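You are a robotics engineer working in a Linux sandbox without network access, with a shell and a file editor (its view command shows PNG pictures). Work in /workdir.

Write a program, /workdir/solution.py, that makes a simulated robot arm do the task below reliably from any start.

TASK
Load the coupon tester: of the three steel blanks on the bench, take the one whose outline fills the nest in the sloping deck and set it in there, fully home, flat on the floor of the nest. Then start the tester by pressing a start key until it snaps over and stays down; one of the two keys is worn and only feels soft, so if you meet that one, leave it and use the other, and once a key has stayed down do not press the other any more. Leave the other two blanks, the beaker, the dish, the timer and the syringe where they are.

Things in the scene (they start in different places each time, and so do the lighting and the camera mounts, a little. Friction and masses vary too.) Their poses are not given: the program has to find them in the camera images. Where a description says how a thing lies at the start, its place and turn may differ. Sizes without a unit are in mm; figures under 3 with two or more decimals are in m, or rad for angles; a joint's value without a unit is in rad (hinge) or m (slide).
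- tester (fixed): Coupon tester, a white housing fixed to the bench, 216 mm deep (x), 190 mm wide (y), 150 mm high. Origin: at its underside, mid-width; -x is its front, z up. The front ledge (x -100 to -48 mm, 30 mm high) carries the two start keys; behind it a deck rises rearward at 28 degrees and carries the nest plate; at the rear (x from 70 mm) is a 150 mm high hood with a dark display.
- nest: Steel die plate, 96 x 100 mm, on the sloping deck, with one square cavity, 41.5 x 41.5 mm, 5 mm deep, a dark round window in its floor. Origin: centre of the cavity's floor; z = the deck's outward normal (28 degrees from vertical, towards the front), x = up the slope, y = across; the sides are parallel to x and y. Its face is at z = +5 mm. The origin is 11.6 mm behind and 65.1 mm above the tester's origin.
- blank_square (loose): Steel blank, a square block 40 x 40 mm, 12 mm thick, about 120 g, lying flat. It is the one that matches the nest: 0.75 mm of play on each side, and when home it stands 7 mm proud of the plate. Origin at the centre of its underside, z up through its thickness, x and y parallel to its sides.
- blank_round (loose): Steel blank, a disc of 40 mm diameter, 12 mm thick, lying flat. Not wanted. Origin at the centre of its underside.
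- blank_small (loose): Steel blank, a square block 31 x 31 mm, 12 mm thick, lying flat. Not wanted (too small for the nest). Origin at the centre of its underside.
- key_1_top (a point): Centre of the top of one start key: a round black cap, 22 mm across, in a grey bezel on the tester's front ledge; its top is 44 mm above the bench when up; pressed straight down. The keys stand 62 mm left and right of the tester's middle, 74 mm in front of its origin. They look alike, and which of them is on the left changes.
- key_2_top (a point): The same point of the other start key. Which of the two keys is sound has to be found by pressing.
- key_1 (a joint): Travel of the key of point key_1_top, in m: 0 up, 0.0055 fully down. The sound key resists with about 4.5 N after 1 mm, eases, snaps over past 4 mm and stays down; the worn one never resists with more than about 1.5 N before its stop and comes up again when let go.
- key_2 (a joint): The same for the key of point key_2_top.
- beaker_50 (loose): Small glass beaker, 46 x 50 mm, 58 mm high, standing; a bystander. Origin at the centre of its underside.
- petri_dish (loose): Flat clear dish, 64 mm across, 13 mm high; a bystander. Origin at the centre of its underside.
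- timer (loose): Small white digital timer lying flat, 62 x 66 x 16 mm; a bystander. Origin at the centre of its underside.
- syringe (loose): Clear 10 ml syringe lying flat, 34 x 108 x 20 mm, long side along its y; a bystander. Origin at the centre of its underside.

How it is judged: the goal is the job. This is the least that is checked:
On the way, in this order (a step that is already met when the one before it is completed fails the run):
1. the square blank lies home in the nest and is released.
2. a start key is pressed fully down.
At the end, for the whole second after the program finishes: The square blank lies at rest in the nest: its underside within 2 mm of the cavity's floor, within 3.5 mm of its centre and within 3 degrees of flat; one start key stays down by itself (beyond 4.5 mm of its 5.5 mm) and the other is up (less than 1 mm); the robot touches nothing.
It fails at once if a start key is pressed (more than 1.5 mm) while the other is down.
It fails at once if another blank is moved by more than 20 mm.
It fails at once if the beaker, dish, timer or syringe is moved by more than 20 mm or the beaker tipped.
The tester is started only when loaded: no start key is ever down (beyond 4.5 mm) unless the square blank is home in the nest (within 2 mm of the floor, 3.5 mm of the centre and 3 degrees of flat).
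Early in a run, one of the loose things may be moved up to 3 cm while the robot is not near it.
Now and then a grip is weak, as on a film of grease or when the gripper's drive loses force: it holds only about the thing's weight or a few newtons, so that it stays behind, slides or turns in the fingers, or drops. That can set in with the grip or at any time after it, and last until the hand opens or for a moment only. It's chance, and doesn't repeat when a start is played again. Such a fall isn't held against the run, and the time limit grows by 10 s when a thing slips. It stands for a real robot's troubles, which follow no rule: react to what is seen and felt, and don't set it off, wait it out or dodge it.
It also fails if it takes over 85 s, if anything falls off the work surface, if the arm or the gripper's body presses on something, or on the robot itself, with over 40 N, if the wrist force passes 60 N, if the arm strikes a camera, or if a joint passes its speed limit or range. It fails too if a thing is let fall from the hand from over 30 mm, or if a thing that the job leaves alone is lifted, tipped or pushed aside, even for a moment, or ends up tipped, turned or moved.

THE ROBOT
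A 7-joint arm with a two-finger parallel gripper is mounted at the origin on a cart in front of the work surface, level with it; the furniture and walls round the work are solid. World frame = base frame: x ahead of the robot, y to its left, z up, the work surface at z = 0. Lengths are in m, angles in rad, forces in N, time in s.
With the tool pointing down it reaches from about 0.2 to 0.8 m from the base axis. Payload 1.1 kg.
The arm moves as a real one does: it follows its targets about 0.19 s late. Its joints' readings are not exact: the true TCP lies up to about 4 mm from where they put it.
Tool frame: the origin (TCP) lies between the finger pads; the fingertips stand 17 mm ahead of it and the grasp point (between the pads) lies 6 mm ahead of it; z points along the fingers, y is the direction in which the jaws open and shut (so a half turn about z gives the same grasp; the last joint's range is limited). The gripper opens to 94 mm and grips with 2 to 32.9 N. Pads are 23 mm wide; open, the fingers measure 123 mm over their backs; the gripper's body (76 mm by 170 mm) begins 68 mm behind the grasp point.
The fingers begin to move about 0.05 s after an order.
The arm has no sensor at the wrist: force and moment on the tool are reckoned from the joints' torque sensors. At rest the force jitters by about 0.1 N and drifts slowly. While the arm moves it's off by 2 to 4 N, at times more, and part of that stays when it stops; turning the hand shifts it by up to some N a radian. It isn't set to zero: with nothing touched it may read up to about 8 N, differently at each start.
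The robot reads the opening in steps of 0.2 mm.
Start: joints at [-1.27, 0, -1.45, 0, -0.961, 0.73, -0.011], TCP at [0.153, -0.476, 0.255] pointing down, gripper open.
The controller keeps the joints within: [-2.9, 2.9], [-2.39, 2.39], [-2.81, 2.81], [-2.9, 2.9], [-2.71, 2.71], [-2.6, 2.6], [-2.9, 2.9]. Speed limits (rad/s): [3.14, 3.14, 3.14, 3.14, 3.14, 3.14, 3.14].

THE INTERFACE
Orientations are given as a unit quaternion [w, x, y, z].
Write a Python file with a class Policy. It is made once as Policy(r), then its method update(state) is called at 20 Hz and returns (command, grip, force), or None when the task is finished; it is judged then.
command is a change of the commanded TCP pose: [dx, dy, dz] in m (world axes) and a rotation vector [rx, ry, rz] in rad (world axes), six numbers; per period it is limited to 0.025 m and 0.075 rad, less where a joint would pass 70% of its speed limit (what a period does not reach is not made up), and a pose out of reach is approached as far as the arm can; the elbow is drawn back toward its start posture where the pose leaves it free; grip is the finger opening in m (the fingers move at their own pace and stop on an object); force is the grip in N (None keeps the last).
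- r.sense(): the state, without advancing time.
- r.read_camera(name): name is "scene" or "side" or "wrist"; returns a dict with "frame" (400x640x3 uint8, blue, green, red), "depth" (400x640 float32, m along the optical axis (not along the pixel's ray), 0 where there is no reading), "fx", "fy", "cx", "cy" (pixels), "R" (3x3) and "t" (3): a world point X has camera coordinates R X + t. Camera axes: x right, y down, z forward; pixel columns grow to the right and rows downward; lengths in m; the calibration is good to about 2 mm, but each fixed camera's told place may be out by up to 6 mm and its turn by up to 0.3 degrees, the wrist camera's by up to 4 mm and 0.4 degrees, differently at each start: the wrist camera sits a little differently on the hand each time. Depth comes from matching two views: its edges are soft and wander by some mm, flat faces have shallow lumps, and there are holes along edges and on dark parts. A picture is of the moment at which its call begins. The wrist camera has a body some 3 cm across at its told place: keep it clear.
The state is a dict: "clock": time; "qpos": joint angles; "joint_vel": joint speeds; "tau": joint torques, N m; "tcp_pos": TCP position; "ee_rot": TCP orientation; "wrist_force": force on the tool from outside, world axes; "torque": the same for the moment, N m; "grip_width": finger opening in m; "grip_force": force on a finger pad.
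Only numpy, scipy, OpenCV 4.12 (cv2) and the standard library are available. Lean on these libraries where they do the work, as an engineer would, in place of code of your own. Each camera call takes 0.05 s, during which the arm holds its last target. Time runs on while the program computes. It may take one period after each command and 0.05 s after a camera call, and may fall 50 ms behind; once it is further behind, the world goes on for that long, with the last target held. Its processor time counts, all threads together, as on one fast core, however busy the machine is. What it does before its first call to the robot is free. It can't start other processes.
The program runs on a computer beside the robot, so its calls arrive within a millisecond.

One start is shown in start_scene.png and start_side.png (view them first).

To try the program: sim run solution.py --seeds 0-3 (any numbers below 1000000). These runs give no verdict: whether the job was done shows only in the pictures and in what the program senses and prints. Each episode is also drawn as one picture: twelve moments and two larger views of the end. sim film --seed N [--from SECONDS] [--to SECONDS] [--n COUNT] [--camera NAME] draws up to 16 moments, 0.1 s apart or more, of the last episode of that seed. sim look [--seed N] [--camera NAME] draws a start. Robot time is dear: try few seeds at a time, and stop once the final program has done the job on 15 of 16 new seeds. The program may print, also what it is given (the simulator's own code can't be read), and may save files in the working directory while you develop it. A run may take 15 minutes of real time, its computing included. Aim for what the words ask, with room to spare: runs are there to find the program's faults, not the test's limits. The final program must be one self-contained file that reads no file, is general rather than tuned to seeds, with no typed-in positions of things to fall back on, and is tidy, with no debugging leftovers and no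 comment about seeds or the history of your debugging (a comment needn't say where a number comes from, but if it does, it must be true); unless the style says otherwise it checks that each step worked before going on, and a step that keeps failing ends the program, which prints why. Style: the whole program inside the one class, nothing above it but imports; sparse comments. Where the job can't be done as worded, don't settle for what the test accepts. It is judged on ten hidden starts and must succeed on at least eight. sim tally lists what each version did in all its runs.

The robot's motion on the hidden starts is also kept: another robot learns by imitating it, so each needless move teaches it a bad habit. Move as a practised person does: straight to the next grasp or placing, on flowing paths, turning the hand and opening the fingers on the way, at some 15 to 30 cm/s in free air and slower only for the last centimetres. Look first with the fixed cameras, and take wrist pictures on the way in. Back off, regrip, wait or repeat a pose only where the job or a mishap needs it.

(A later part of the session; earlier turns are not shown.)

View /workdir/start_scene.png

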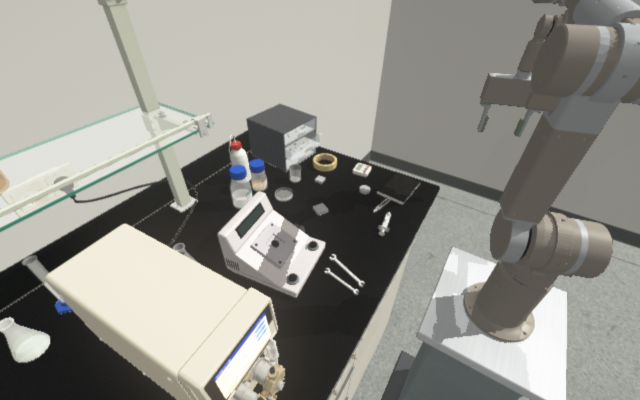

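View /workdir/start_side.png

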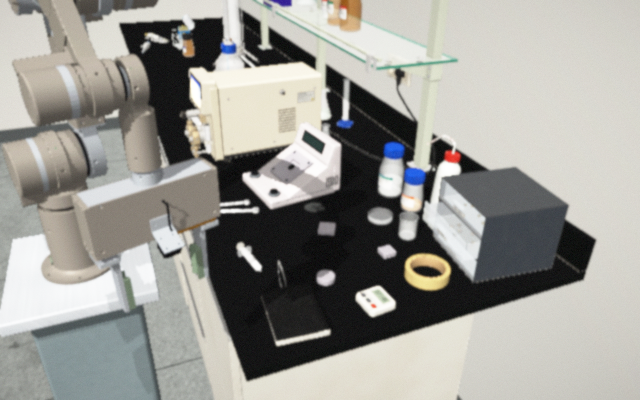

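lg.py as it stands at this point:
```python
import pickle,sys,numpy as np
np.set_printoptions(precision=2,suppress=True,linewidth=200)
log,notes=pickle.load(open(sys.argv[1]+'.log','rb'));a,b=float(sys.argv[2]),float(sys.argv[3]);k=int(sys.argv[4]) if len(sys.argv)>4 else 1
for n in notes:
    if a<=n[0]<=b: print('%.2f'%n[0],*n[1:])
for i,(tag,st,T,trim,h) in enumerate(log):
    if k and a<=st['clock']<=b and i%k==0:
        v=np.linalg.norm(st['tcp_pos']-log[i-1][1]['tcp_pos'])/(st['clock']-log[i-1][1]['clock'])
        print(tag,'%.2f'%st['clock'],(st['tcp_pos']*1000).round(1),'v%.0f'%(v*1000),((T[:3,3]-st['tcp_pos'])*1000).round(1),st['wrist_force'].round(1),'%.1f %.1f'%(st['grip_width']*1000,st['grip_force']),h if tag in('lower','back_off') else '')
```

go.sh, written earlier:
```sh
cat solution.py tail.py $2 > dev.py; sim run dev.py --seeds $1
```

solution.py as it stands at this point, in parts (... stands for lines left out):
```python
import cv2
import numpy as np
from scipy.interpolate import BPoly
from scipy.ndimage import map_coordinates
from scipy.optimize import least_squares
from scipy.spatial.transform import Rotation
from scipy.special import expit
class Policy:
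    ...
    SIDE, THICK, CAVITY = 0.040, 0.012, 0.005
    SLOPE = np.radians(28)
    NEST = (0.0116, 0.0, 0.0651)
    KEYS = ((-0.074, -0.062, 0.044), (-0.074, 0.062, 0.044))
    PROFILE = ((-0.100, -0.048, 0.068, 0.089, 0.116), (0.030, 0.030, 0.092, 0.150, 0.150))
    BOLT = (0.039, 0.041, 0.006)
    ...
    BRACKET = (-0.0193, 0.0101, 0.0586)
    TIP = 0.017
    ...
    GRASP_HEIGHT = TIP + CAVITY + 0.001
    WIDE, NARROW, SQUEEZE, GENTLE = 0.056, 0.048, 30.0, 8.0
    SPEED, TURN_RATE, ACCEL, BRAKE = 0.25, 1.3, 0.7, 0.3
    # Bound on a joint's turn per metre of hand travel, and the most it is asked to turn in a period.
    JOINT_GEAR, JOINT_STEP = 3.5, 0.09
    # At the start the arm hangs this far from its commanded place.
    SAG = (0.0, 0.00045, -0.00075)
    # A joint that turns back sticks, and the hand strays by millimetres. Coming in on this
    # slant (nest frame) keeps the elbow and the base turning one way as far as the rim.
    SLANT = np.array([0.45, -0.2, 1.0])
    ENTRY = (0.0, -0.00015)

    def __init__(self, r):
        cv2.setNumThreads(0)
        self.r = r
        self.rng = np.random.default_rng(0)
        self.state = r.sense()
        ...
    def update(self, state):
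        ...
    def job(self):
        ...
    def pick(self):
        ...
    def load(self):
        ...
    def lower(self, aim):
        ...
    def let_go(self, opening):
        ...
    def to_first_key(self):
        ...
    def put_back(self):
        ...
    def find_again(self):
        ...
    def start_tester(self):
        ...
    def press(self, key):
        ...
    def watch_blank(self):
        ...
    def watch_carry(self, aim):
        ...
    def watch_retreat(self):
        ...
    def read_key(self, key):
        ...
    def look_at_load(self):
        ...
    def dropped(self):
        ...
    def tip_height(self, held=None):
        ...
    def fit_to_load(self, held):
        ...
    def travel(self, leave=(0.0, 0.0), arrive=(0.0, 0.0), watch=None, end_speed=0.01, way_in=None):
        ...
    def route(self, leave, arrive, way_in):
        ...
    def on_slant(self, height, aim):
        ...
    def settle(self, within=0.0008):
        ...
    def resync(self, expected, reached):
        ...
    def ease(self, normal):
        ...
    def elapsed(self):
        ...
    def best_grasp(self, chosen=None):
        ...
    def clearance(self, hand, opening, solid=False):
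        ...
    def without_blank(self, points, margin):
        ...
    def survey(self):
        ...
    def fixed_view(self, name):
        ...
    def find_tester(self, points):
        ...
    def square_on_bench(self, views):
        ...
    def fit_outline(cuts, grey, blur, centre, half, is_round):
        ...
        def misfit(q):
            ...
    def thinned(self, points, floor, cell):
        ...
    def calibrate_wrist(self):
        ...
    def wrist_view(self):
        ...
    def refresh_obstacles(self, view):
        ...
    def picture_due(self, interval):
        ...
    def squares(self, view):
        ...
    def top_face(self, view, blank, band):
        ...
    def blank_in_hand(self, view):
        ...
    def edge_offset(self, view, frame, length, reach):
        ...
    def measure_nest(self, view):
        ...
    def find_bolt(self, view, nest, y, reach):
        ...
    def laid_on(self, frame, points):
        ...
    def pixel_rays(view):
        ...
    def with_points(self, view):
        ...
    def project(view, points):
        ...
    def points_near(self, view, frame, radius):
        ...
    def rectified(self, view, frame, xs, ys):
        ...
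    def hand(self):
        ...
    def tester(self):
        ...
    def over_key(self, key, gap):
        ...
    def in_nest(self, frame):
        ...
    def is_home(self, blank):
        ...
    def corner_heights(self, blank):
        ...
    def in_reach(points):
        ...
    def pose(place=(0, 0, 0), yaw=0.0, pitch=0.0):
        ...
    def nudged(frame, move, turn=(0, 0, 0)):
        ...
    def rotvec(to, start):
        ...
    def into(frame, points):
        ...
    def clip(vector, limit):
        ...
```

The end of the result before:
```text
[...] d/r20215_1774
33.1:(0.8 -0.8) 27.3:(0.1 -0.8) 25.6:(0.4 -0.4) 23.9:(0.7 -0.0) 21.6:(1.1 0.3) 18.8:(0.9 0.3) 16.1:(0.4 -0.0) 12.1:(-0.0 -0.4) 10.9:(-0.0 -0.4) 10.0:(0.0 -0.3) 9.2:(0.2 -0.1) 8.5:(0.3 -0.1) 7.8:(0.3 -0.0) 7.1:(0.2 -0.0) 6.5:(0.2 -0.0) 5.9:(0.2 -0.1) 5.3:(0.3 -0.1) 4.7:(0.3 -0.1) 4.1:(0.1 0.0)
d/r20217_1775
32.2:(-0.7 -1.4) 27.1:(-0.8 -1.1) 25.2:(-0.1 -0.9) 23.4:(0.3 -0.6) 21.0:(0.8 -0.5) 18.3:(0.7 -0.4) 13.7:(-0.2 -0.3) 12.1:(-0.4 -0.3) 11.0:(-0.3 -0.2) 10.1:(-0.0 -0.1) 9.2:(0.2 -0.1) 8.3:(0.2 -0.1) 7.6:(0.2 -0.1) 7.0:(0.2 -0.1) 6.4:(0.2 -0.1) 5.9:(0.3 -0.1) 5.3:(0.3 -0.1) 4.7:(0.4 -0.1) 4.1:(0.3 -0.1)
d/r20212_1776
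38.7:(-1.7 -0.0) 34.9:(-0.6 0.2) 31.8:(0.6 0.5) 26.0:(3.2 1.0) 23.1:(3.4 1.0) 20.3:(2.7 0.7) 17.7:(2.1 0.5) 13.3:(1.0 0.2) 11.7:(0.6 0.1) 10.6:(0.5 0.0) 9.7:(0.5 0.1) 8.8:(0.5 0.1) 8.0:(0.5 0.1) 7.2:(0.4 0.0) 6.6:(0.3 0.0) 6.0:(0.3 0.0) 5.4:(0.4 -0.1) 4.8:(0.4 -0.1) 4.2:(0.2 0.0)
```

```bash
cd /workdir; sed -i 's/ENTRY = (0.0, -0.00015)/ENTRY = (-0.0002, -0.00012)/' solution.py
mk(){ cat > $1 <<E

_B2=Policy
class Policy(_B2):
    k=0
    def update(s,st):
        c=super().update(st)
        if c is not None and s.tag in('load','lower') and (s.k or ($2)) and s.k<$3:
            if not s.k: print('inject',st['clock'],st['tcp_pos']);s.notes.append((st['clock'],'inject'))
            s.k+=1;return c[0],$4
        return c
E
}
mk ia.py "s.in_nest(s.hand())[1]>-.15 and st['tcp_pos'][2]>.08" 3 "0.045,8"
mk ib.py "s.in_nest(s.hand())[1]>-.035" 3 "0.045,8"
mk ic.py "st['tcp_pos'][2]>.06" 99 "0.0,2"
sh go.sh 8 ia.py; sh go.sh 9 ib.py; sh go.sh 10 ic.py
```

```text
seed 8: ran (20.86 s, 0.31 s of it while the program computed)
  peaks (forces smoothed over 0.04 s; joint_speed as a share of its limit): {'wrist_N': 13.49, 'joint_speed': 0.43}
  printed:
    survey 0.46 [544.9, 7.36, 0.0, 41.99, 0.0, 0.0]
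    0.0-4.4 pick True [558.87, 10.06, -0.54, 42.86, 0.0, 0.0] w 39.4 open 0.056 room 31.2 mount [-1.3, 0.7, -1.1]
    inject 5.4083 [0.55850804 0.03579761 0.08007502]
    4.4-5.8 load False nest [572.45, 187.67, 65.1, 8.27, -28.0, 0.0] coarse [-0.0, -0.0, -0.0, -0.0, 0.0, 0.0]
    Looking for the blank again.
    5.8-7.1 find_again None
    7.1-10.6 pick True [569.6, 54.66, -0.58, 15.73, 0.0, 0.0] w 39.4 open 0.056 room 10.5 mount [-1.3, 0.7, -1.1]
    12.2-13.6 lower  rim [0.14, -0.08] [-0.6, 0.5, -0.06, 0.08, -0.24, -0.05] held [-0.59, -0.31, -23.5, -0.1, -0.13, 0.11] 4 7
    10.6-13.7 load True nest [571.17, 194.24, 65.51, 8.78, -28.55, -0.34] coarse [0.04, -6.68, -0.53, -0.44, 0.55, 0.1]
       home check [-0.04, 0.07, -0.01, 0.0, 0.2, 0.33]
    13.7-15.1 to_first_key True
    15.1-16.4 press False
    17.7-18.8 press True
    The tester is loaded and started.
    end 19.6 key_down True d/r20345_1863
seed 8 drawn, picture: /workdir/pics/film_18_8.png
1 run
seed 9: ran (19.81 s, 0.26 s of it while the program computed)
  peaks (forces smoothed over 0.04 s; joint_speed as a share of its limit): {'wrist_N': 8.63, 'joint_speed': 0.26}
  printed:
    survey 0.41 [577.65, -203.11, 0.0, 47.07, 0.0, 0.0]
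    0.0-3.9 pick True [603.57, -199.88, -1.02, -42.98, 0.0, 0.0] w 39.6 open 0.056 room 9.2 mount [1.7, 0.2, -1.6]
    inject 6.1083 [0.54038954 0.15776423 0.16579176]
    6.4-6.5 lower  rim None [12.75, -5.47, 32.61, -0.01, 0.64, -0.22] held [-1.9, -0.33, -23.54, 0.23, 0.03, -0.28] 4 7
    3.9-6.5 load False nest [553.16, 194.54, 65.56, 8.58, -28.91, -0.21] coarse [-7.11, -0.07, 3.4, -0.72, 0.91, -0.18]
    Looking for the blank again.
    6.5-7.8 find_again None
    7.8-9.5 pick True [379.98, 191.55, -0.59, 20.55, 0.0, 0.0] w 39.6 open 0.056 room 14.2 mount [1.7, 0.2, -1.6]
    11.2-12.6 lower  rim [0.14, -0.09] [-0.79, 0.53, -0.26, 0.1, -0.06, -0.48] held [-1.89, -0.29, -23.37, 0.13, -0.13, -0.17] 4 7
    9.5-12.7 load True nest [552.2, 194.7, 65.59, 8.67, -28.74, -0.28] coarse [-6.33, -0.37, 2.91, -0.79, 0.74, -0.15]
       home check [-0.05, -0.04, 0.02, -0.0, 0.24, -0.19]
    12.7-14.1 to_first_key True
    14.1-15.3 press False
    16.6-17.8 press True
    The tester is loaded and started.
    end 18.5 key_down True d/r20438_1884
seed 9 drawn, picture: /workdir/pics/film_19_9.png
1 run
seed 10: ran (12.39 s, 0.19 s of it while the program computed)
  peaks (forces smoothed over 0.04 s; joint_speed as a share of its limit): {'wrist_N': 5.6, 'joint_speed': 0.25}
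  printed:
    survey 0.34 [559.75, -344.99, 0.0, 47.42, 0.0, 0.0]
    0.0-3.5 pick True [564.99, -347.86, -1.23, -40.67, 0.0, 0.0] w 39.6 open 0.056 room 24.1 mount [-2.1, 1.5, 1.9]
    inject 4.0917 [ 0.56974994 -0.33202274  0.06969552]
    6.0-7.4 lower  rim [0.14, -0.06] [-0.82, 0.47, -0.32, 0.15, -0.24, -0.32] held [-1.83, 0.14, -23.52, -0.07, -0.03, 0.1] 6 8
    3.5-7.8 load True nest [639.43, 63.6, 65.09, -9.29, -28.58, 0.11] coarse [-3.04, -3.24, 1.67, -0.92, 0.57, -0.61]
       home check [-0.07, -0.02, -0.02, -0.0, 0.34, -0.12]
    7.8-9.2 to_first_key True
    9.2-10.3 press True
    The tester is loaded and started.
    end 11.1 key_down True d/r20494_1907
seed 10 drawn, picture: /workdir/pics/film_20_10.png
1 run
```

View /workdir/pics/film_18_8.png

View /workdir/pics/film_19_9.png

```bash
cd /workdir; python3 lg.py d/r20345_1863 0 11 3 | cut -c1-120; python3 lg.py d/r20494_1907 7 8.2 1 | cut -c1-150
```

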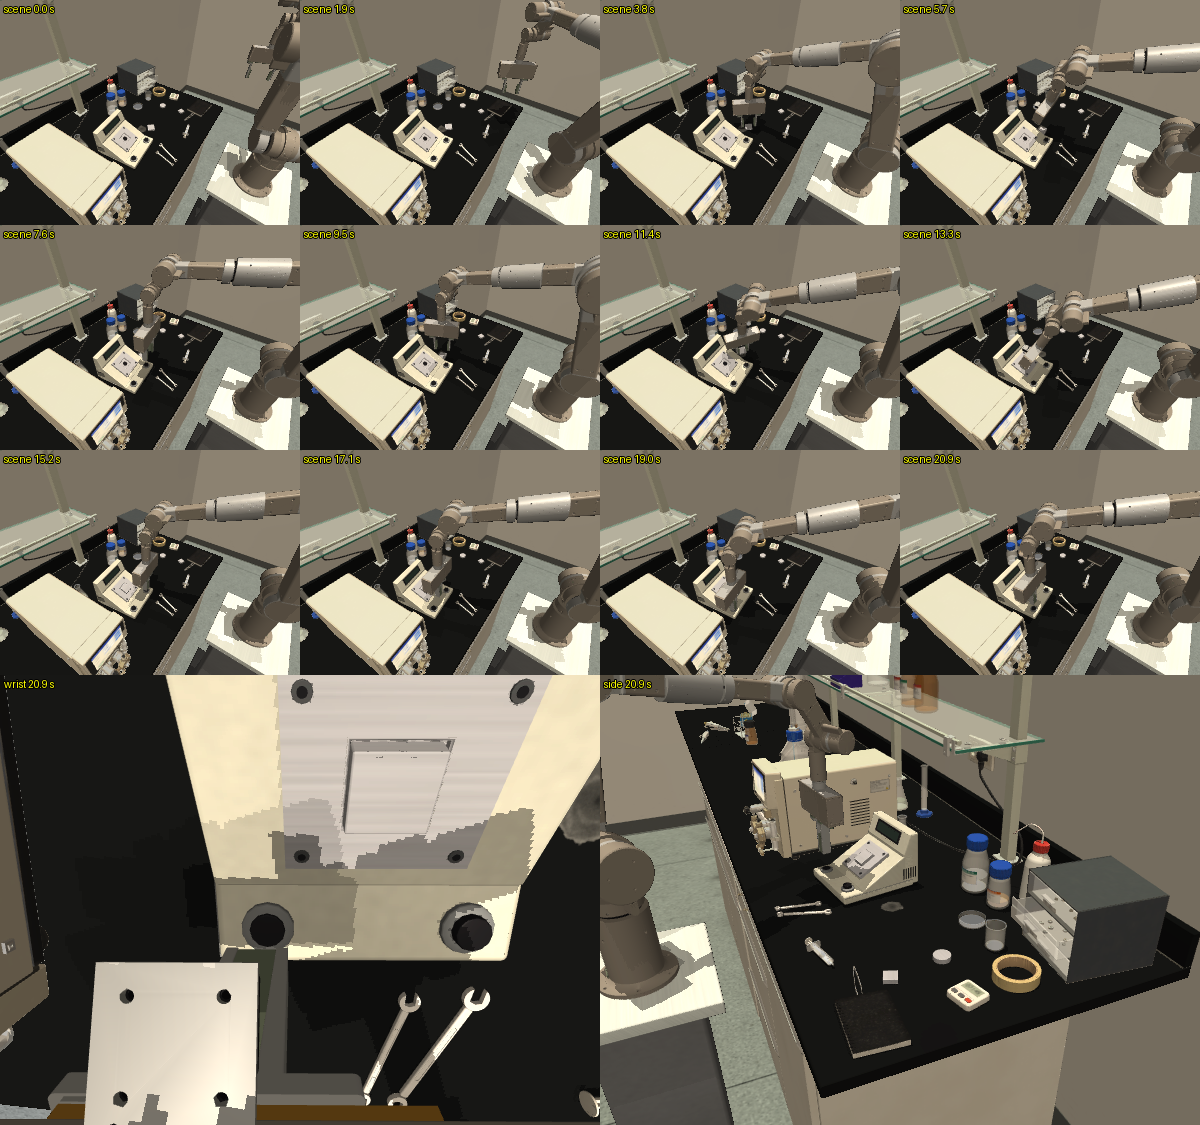

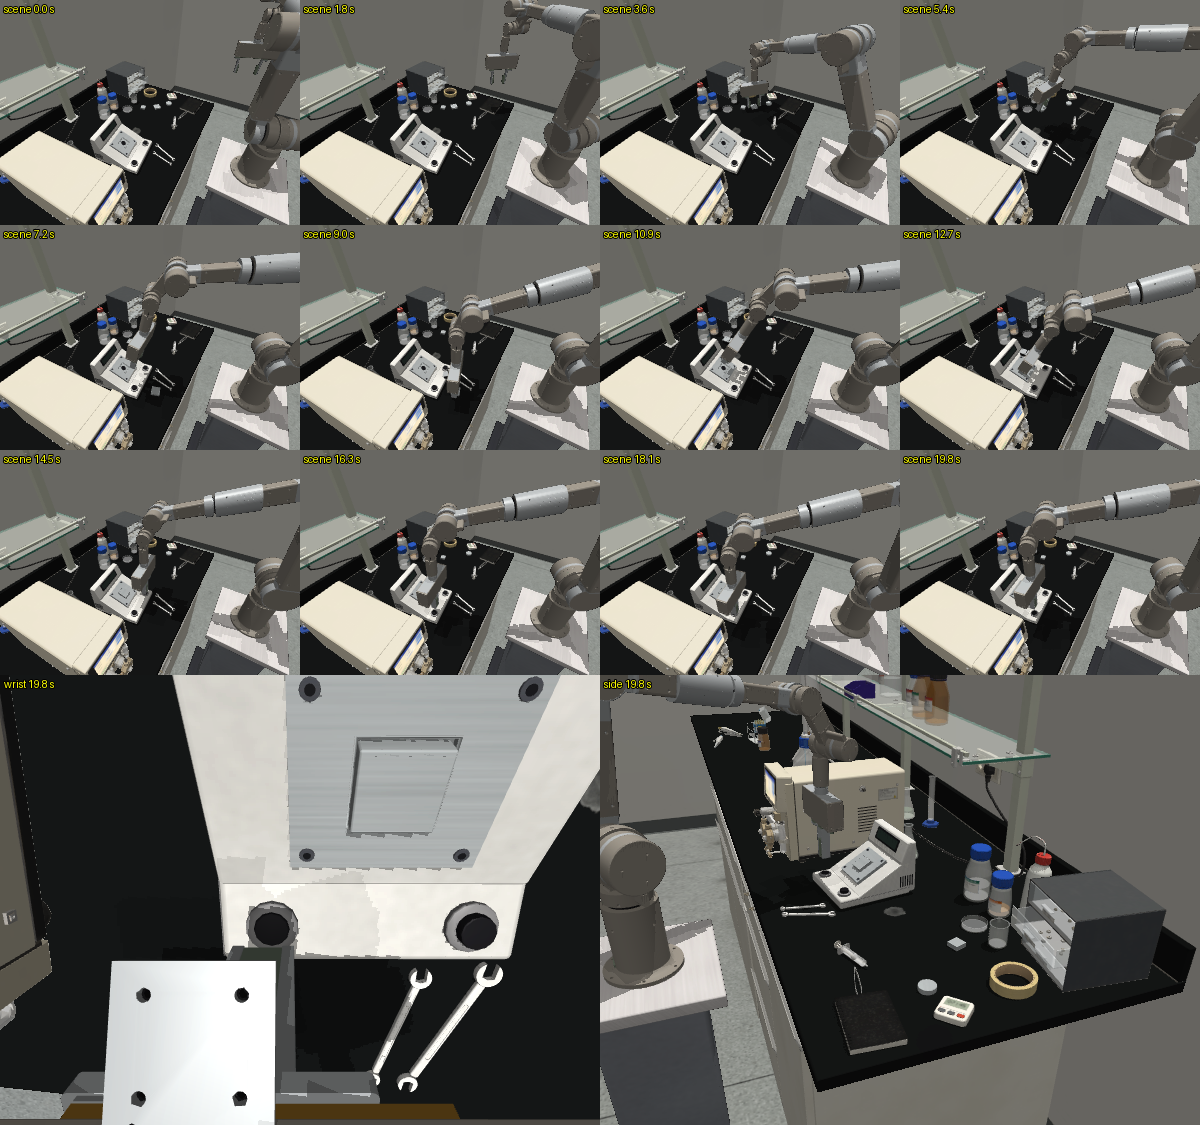

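```text
2.41 sq [[557.05, 7.46, -0.9, 42.84, 0.0, 0.0]]
2.66 sq [[557.55, 7.63, -0.73, 42.45, 0.0, 0.0]]
2.91 sq [[558.59, 9.07, -0.44, 43.52, 0.0, 0.0]]
3.16 sq [[558.58, 9.4, -0.46, 42.15, 0.0, 0.0]]
3.41 sq [[558.87, 10.06, -0.54, 42.86, 0.0, 0.0]]
4.41 load [-1.37, -0.29, -23.51, -0.35, -0.01, -0.01] [572.45, 187.67, 65.1, 8.27, -28.0, 0.0]
4.76 load [-1.66, -0.17, -23.36, -0.5, 1.26, 0.44] [572.45, 187.67, 65.1, 8.27, -28.0, 0.0]
5.16 load [-1.36, -0.29, -23.5, -0.48, -0.36, -0.05] [572.45, 187.67, 65.1, 8.27, -28.0, 0.0]
5.41 inject
5.51 load [-1.36, -0.29, -23.5, -0.48, -0.36, -0.05] [572.45, 187.67, 65.1, 8.27, -28.0, 0.0]
7.06 sq [[570.44, 56.11, 1.14, 15.88, 0.0, 0.0]]
7.31 sq [[570.16, 56.09, 1.1, 16.62, 0.0, 0.0]]
7.56 sq [[569.9, 55.72, 0.87, 16.64, 0.0, 0.0]]
7.81 sq [[570.18, 55.18, 0.31, 15.66, 0.0, 0.0]]
8.11 sq [[570.51, 54.81, -0.29, 15.4, 0.0, 0.0]]
8.36 sq [[570.35, 54.68, -0.54, 16.03, 0.0, 0.0]]
8.61 sq [[570.14, 54.43, -0.51, 16.09, 0.0, 0.0]]
8.86 sq [[569.96, 54.52, -0.57, 15.81, 0.0, 0.0]]
9.11 sq [[569.65, 54.56, -0.57, 15.12, 0.0, 0.0]]
9.36 sq [[569.6, 54.66, -0.58, 15.73, 0.0, 0.0]]
9.61 sq []
9.61 top [0.03, -0.1, -0.04, 0.0, -0.13, -0.49]
10.56 load [-0.63, -0.38, -23.53, -0.1, -0.23, 0.11] [572.45, 187.67, 65.1, 8.27, -28.0, 0.0]
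10.91 load [-0.7, -0.42, -23.5, 0.04, 1.01, 0.06] [572.45, 187.67, 65.1, 8.27, -28.0, 0.0]
pick 0.00 [ 153.3 -475.5  254.7] v-41 [ 4.4  4.9 -0.2] [-0.4 -0.9  1.8] 94.0 0.0 
pick 0.61 [ 153.8 -475.1  255.3] v17 [17.  20.7 -3.6] [-0.6 -0.2  1.4] 81.4 0.0 
pick 0.76 [ 163.1 -464.2  254. ] v139 [29.7 37.  -7.3] [-1.3 -1.6  1.3] 58.3 0.0 
pick 0.91 [ 181.6 -441.4  249.8] v219 [34.5 42.9 -8.7] [-1.3 -1.3  0.3] 56.1 0.0 
pick 1.06 [ 204.1 -413.9  244.9] v245 [35.3 44.3 -9.7] [-1.6 -1.9  1.2] 55.9 0.0 
pick 1.21 [ 227.4 -385.4  239.4] v249 [ 35.3  44.5 -10.3] [-0.2 -1.7  2.3] 55.9 0.0 
pick 1.36 [ 250.7 -356.8  233.4] v250 [ 35.2  44.6 -10.7] [-0.6 -0.5  2. ] 55.9 0.0 
pick 1.51 [ 274.1 -328.2  227. ] v250 [ 35.1  44.6 -11.2] [-0.7 -1.2  1.8] 55.9 0.0 
pick 1.66 [ 297.4 -299.6  220.4] v250 [ 35.   44.6 -11.7] [-2.  -1.5  1.6] 55.9 0.0 
pick 1.81 [ 320.1 -270.5  213.3] v251 [ 35.4  44.1 -12.2] [-1.2 -1.2  1.8] 55.9 0.0 
pick 1.96 [ 342.  -241.1  207.6] v245 [ 36.5  43.2 -14.5] [ 0.2 -0.8  1.1] 55.9 0.0 
pick 2.11 [ 365.5 -213.1  202. ] v249 [ 36.   43.5 -17.5] [ 0.4 -1.1  1.8] 55.9 0.0 
pick 2.26 [ 387.9 -184.4  192.7] v251 [ 36.5  43.1 -17.5] [-0.4 -1.8  2.1] 55.9 0.0 
pick 2.41 [ 408.  -155.2  180.1] v250 [ 51.5  51.1 -19.2] [ 0.9 -1.3  2. ] 55.9 0.0 
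pick 2.61 [ 436.1 -121.4  168.1] v232 [ 49.3  45.  -19.3] [-0.9 -2.8  1.9] 55.9 0.0 
pick 2.81 [472.7 -84.4 152.3] v231 [ 44.3  44.  -22.8] [-0.1 -1.8  1.5] 55.9 0.0 
pick 3.01 [506.8 -47.1 133.4] v270 [ 37.5  39.2 -29.3] [ 1.2 -1.1  0.9] 55.9 0.0 
pick 3.16 [527.9 -22.6 116.8] v267 [ 29.6  30.6 -43.9] [ 0.9 -0.4  3.3] 55.9 0.0 
pick 3.36 [547.3   1.6  87.9] v184 [ 11.    7.5 -36.6] [ 0.3 -1.5  3.4] 55.9 0.0 
pick 3.56 [558.2   8.9  61.3] v112 [  0.5   0.8 -28.3] [ 1.3 -1.   2.8] 55.9 0.0 
pick 3.71 [559.9   9.9  43.6] v122 [ -1.1   0.1 -18.2] [ 3.  -0.6  2.9] 55.9 0.0 
pick 3.86 [558.9  10.3  30.4] v68 [-0.  -0.2 -7.6] [ 1.8 -1.1  3. ] 55.9 0.0 
settle 4.01 [559.   10.1  24.8] v25 [-0.1  0.  -2.3] [ 1.5 -1.4  3.3] 55.9 0.0 
settle 4.16 [559.1  10.1  23.3] v6 [-0.3 -0.  -0.8] [ 0.6 -0.5  2.6] 55.9 0.0 
pick 4.31 [559.2  10.1  22.9] v2 [-0.3 -0.1 -0.5] [1.3 0.  3. ] 51.5 0.0 
load 4.51 [559.2  10.1  22.8] v0 [ 0.2  0.3 12.3] [ 0.9 -0.1  4.1] 39.4 30.0 
load 4.66 [560.6   9.3  23.1] v19 [-1.   4.3 38.2] [ 1.2  1.5 17.3] 39.6 30.0 
load 4.86 [559.9   9.7  26.7] v29 [-0.7 21.3 71.2] [ 3.5 -0.2  2.1] 39.4 30.0 
load 5.01 [557.9  11.7  32.1] v61 [ 0.9 36.3 86.1] [ 2.6 -0.5 -0.3] 39.4 30.0 
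load 5.16 [558.4  17.5  47.8] v132 [-0.  56.6 92.4] [ 3.5  0.6 -0.1] 39.4 30.0 
load 5.36 [558.5  31.4  73.3] v140 [-0.4 65.9 80.5] [ 3.1 -0.6  0.2] 39.4 30.0 
load 5.51 [558.9  47.9  97.5] v232 [-1.3 89.6 67.7] [ 3.  -0.7  0.7] 42.8 0.0 
load 5.71 [558.4  80.9 129.1] v199 [-0.6 84.7 28.5] [ 2.8 -1.9  1.9] 40.6 0.0 
find_again 5.86 [558.1 117.5 143.9] v296 [-5.2 47.4 23. ] [ 3.8 -1.9  3.1] 27.2 0.0 
find_again 6.01 [554.1 152.3 153.5] v187 [-20.2  11.8  27.6] [ 2.8 -0.5  1.9] 52.0 0.0 
find_again 6.16 [542.2 161.2 169. ] v165 [-30.5   3.6  12.2] [4.7 0.6 2.3] 55.9 0.0 
find_again 6.31 [521.4 162.9 179.2] v149 [-30.3   2.7  -0. ] [4.9 2.  2.8] 55.9 0.0 
find_again 6.46 [500.8 166.7 181. ] v145 [-31.3  -0.2  -5. ] [ 5.8 -0.7  2.1] 55.9 0.0 
find_again 6.61 [479.5 169.9 177.8] v141 [-26.3  -2.6  -4.6] [ 5.8 -0.1  1.5] 55.9 0.0 
find_again 6.76 [461.6 169.2 174.6] v110 [-18.7  -1.5  -3.4] [5.8 0.7 1.4] 55.9 0.0 
find_again 6.91 [451.1 167.3 173.1] v81 [-12.8   0.7  -2.8] [6.7 0.8 1.2] 55.9 0.0 
pick 7.06 [441.9 166.2 171.3] v43 [ 0.4 -2.7 -3.2] [5.2 1.2 1.2] 55.9 0.0 
pick 7.26 [439.1 167.1 170.5] v5 [ 18.3 -16.9  -8.4] [ 6.  -0.2  1.3] 49.3 0.0 
pick 7.46 [449.2 155.3 162.7] v132 [ 42.8 -36.3 -17.1] [3.  2.5 2.3] 48.1 0.0 
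pick 7.66 [482.9 126.7 147.4] v255 [ 42.7 -38.1 -23. ] [3.9 1.9 1.9] 48.1 0.0 
pick 7.81 [506.8 105.3 133.8] v266 [ 46.4 -41.4 -36.6] [3.9 1.6 2.9] 48.1 0.0 
pick 8.01 [537.8  77.1 108.8] v228 [ 25.6 -22.5 -35.7] [3.3 1.5 4.4] 48.1 0.0 
pick 8.21 [557.   59.1  76.7] v189 [ 7.4 -5.3 -2.6] [4.2 1.3 1.1] 48.1 0.0 
pick 8.36 [559.9  55.7  69.4] v26 [ 4.8 -1.9 11.1] [3.6 2.4 1.6] 55.4 0.0 
pick 8.56 [563.5  55.5  73.8] v15 [ 1.6 -1.7 10.7] [ 2.  -0.4  0.2] 55.9 0.0 
pick 8.76 [564.2  55.6  77. ] v14 [ 2.4 -1.6 12.2] [3.1 0.6 0.4] 55.9 0.0 
pick 8.96 [565.5  55.7  81.6] v27 [ 2.9 -1.5  2.9] [ 3.5 -0.8  1.2] 55.9 0.0 
pick 9.11 [567.1  55.9  83.5] v10 [ 2.  -1.4 -4.9] [ 1.6 -1.  -0.4] 55.9 0.0 
pick 9.31 [567.   55.8  82.7] v15 [  2.4  -1.3 -10.2] [ 0.3 -0.6  0.9] 55.9 0.0 
pick 9.51 [568.8  56.   77.9] v28 [  0.9  -1.4 -23.8] [-0.3  0.5  1.8] 55.9 0.0 
pick 9.71 [573.   56.4  62.8] v106 [ -3.4  -1.7 -28.1] [ 0.6 -0.4  3.9] 55.9 0.0 
pick 9.86 [572.   56.3  46.1] v118 [ -2.4  -1.6 -19.9] [0.  1.2 3.1] 55.9 0.0 
pick 10.01 [570.   56.1  31.7] v79 [-0.4 -1.4 -8.8] [-0.7  0.6  2.2] 55.9 0.0 
settle 10.16 [569.7  56.1  25.2] v29 [-0.1 -1.4 -2.8] [-0.6 -0.3  2.6] 55.9 0.0 
settle 10.31 [569.8  56.1  23.3] v7 [-0.2 -1.4 -0.9] [ 0.2 -0.2  3.5] 55.9 0.0 
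pick 10.46 [569.8  56.1  22.9] v1 [-0.2 -1.4 -0.5] [-0.1 -0.5  3.7] 51.5 0.0 
load 10.66 [569.9  54.7  22.8] v5 [-0.  -0.  12.1] [-0.1  0.9  4.9] 39.4 30.0 
load 10.81 [571.2  49.   23. ] v43 [-1.4  8.  38.2] [-1.1  2.4 12.6] 39.4 30.0 
7.39 load [-1.77, 0.21, -23.14, -0.05, 0.45, 0.48] [639.43, 63.6, 65.09, -9.29, -28.58, 0.11]
lower 7.04 [628.1  65.5  89.7] v13 [ 1.2 -0.4 -2.1] [1.1 1.2 1.6] 40.1 2.0 [-0.28, 0.06, 3.52, 0.02, -0.21, -0.32]
lower 7.09 [628.2  65.6  89. ] v14 [ 1.4 -0.5 -1.9] [1.1 0.8 1.7] 40.1 2.0 [-0.52, 0.13, 2.88, 0.03, -0.19, -0.32]
lower 7.14 [628.4  65.6  88.4] v13 [ 1.4 -0.6 -1.8] [2.2 0.4 2.2] 40.1 2.0 [-0.65, 0.24, 2.27, 0.05, -0.19, -0.31]
lower 7.19 [628.7  65.7  87.9] v12 [ 1.4 -0.7 -1.7] [2.1 1.4 1.5] 40.1 2.0 [-0.67, 0.37, 1.66, 0.07, -0.21, -0.3]
lower 7.24 [628.9  65.8  87.4] v12 [ 1.2 -0.8 -1.3] [2.2 1.  3. ] 40.1 2.0 [-0.68, 0.5, 1.09, 0.09, -0.23, -0.29]
lower 7.29 [629.2  65.8  86.8] v12 [ 1.  -0.8 -0.9] [ 2.  -0.3  4.5] 40.1 2.0 [-0.71, 0.5, 0.52, 0.11, -0.24, -0.3]
lower 7.34 [629.4  65.7  86.4] v10 [ 0.3 -0.7  0.2] [ 1.8 -0.1  6.1] 40.1 2.0 [-0.66, 0.5, 0.01, 0.13, -0.26, -0.3]
load 7.39 [629.5  65.7  86.1] v7 [ 0.3 -0.7  0.6] [0.6 0.6 7.4] 40.1 2.0 
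load 7.49 [629.4  65.7  85.8] v3 [ 0.4 -0.7  0.9] [0.7 0.7 7.6] 40.1 2.0 
load 7.54 [629.4  65.7  85.8] v1 [ 0.4 -0.7  0.9] [0.6 0.8 7.5] 40.1 2.0 
load 7.59 [629.4  65.7  85.8] v1 [ 0.4 -0.7  0.9] [0.5 0.8 7.4] 40.1 2.0 
load 7.64 [629.4  65.7  85.8] v0 [ 0.4 -0.7  0.9] [0.4 0.7 7.4] 40.1 2.0 
load 7.69 [629.4  65.7  85.8] v1 [ 0.4 -0.7  0.9] [0.5 0.6 7.4] 40.1 2.0 
load 7.74 [629.4  65.7  85.8] v0 [ 0.4 -0.7  0.8] [0.6 0.8 7.4] 40.1 2.0 
load 7.79 [629.4  65.7  85.8] v0 [ 0.4 -0.7  0.9] [0.5 0.7 7.3] 40.1 2.0 
to_first_key 7.84 [629.4  65.7  85.8] v0 [-0.5 -0.5  2.4] [0.5 0.7 7.5] 40.1 2.0 
to_first_key 7.89 [629.4  65.7  85.8] v0 [-2.1 -0.2  5.5] [0.2 0.5 7.8] 39.9 8.0 
to_first_key 7.94 [629.3  65.7  85.6] v5 [-4.4  0.2 10.3] [0.7 1.8 4.5] 44.0 0.0 
to_first_key 7.99 [629.2  65.7  85.6] v1 [-7.8  0.6 16.4] [0.7 1.3 3.1] 46.7 0.0 
to_first_key 8.04 [628.9  65.5  85.7] v8 [-12.7   0.4  23.3] [1.4 1.9 2.5] 47.4 0.0 
to_first_key 8.09 [627.4  64.7  87.4] v48 [-17.9  -0.6  28. ] [2.2 2.5 0.8] 47.9 0.0 
to_first_key 8.14 [624.9  64.2  91.2] v92 [-22.   -2.8  28.4] [3.2 2.1 0.2] 47.9 0.0 
to_first_key 8.19 [620.   64.5  95.4] v130 [-23.6  -6.5  26.6] [ 3.3  1.1 -0.7] 47.9 0.0
```

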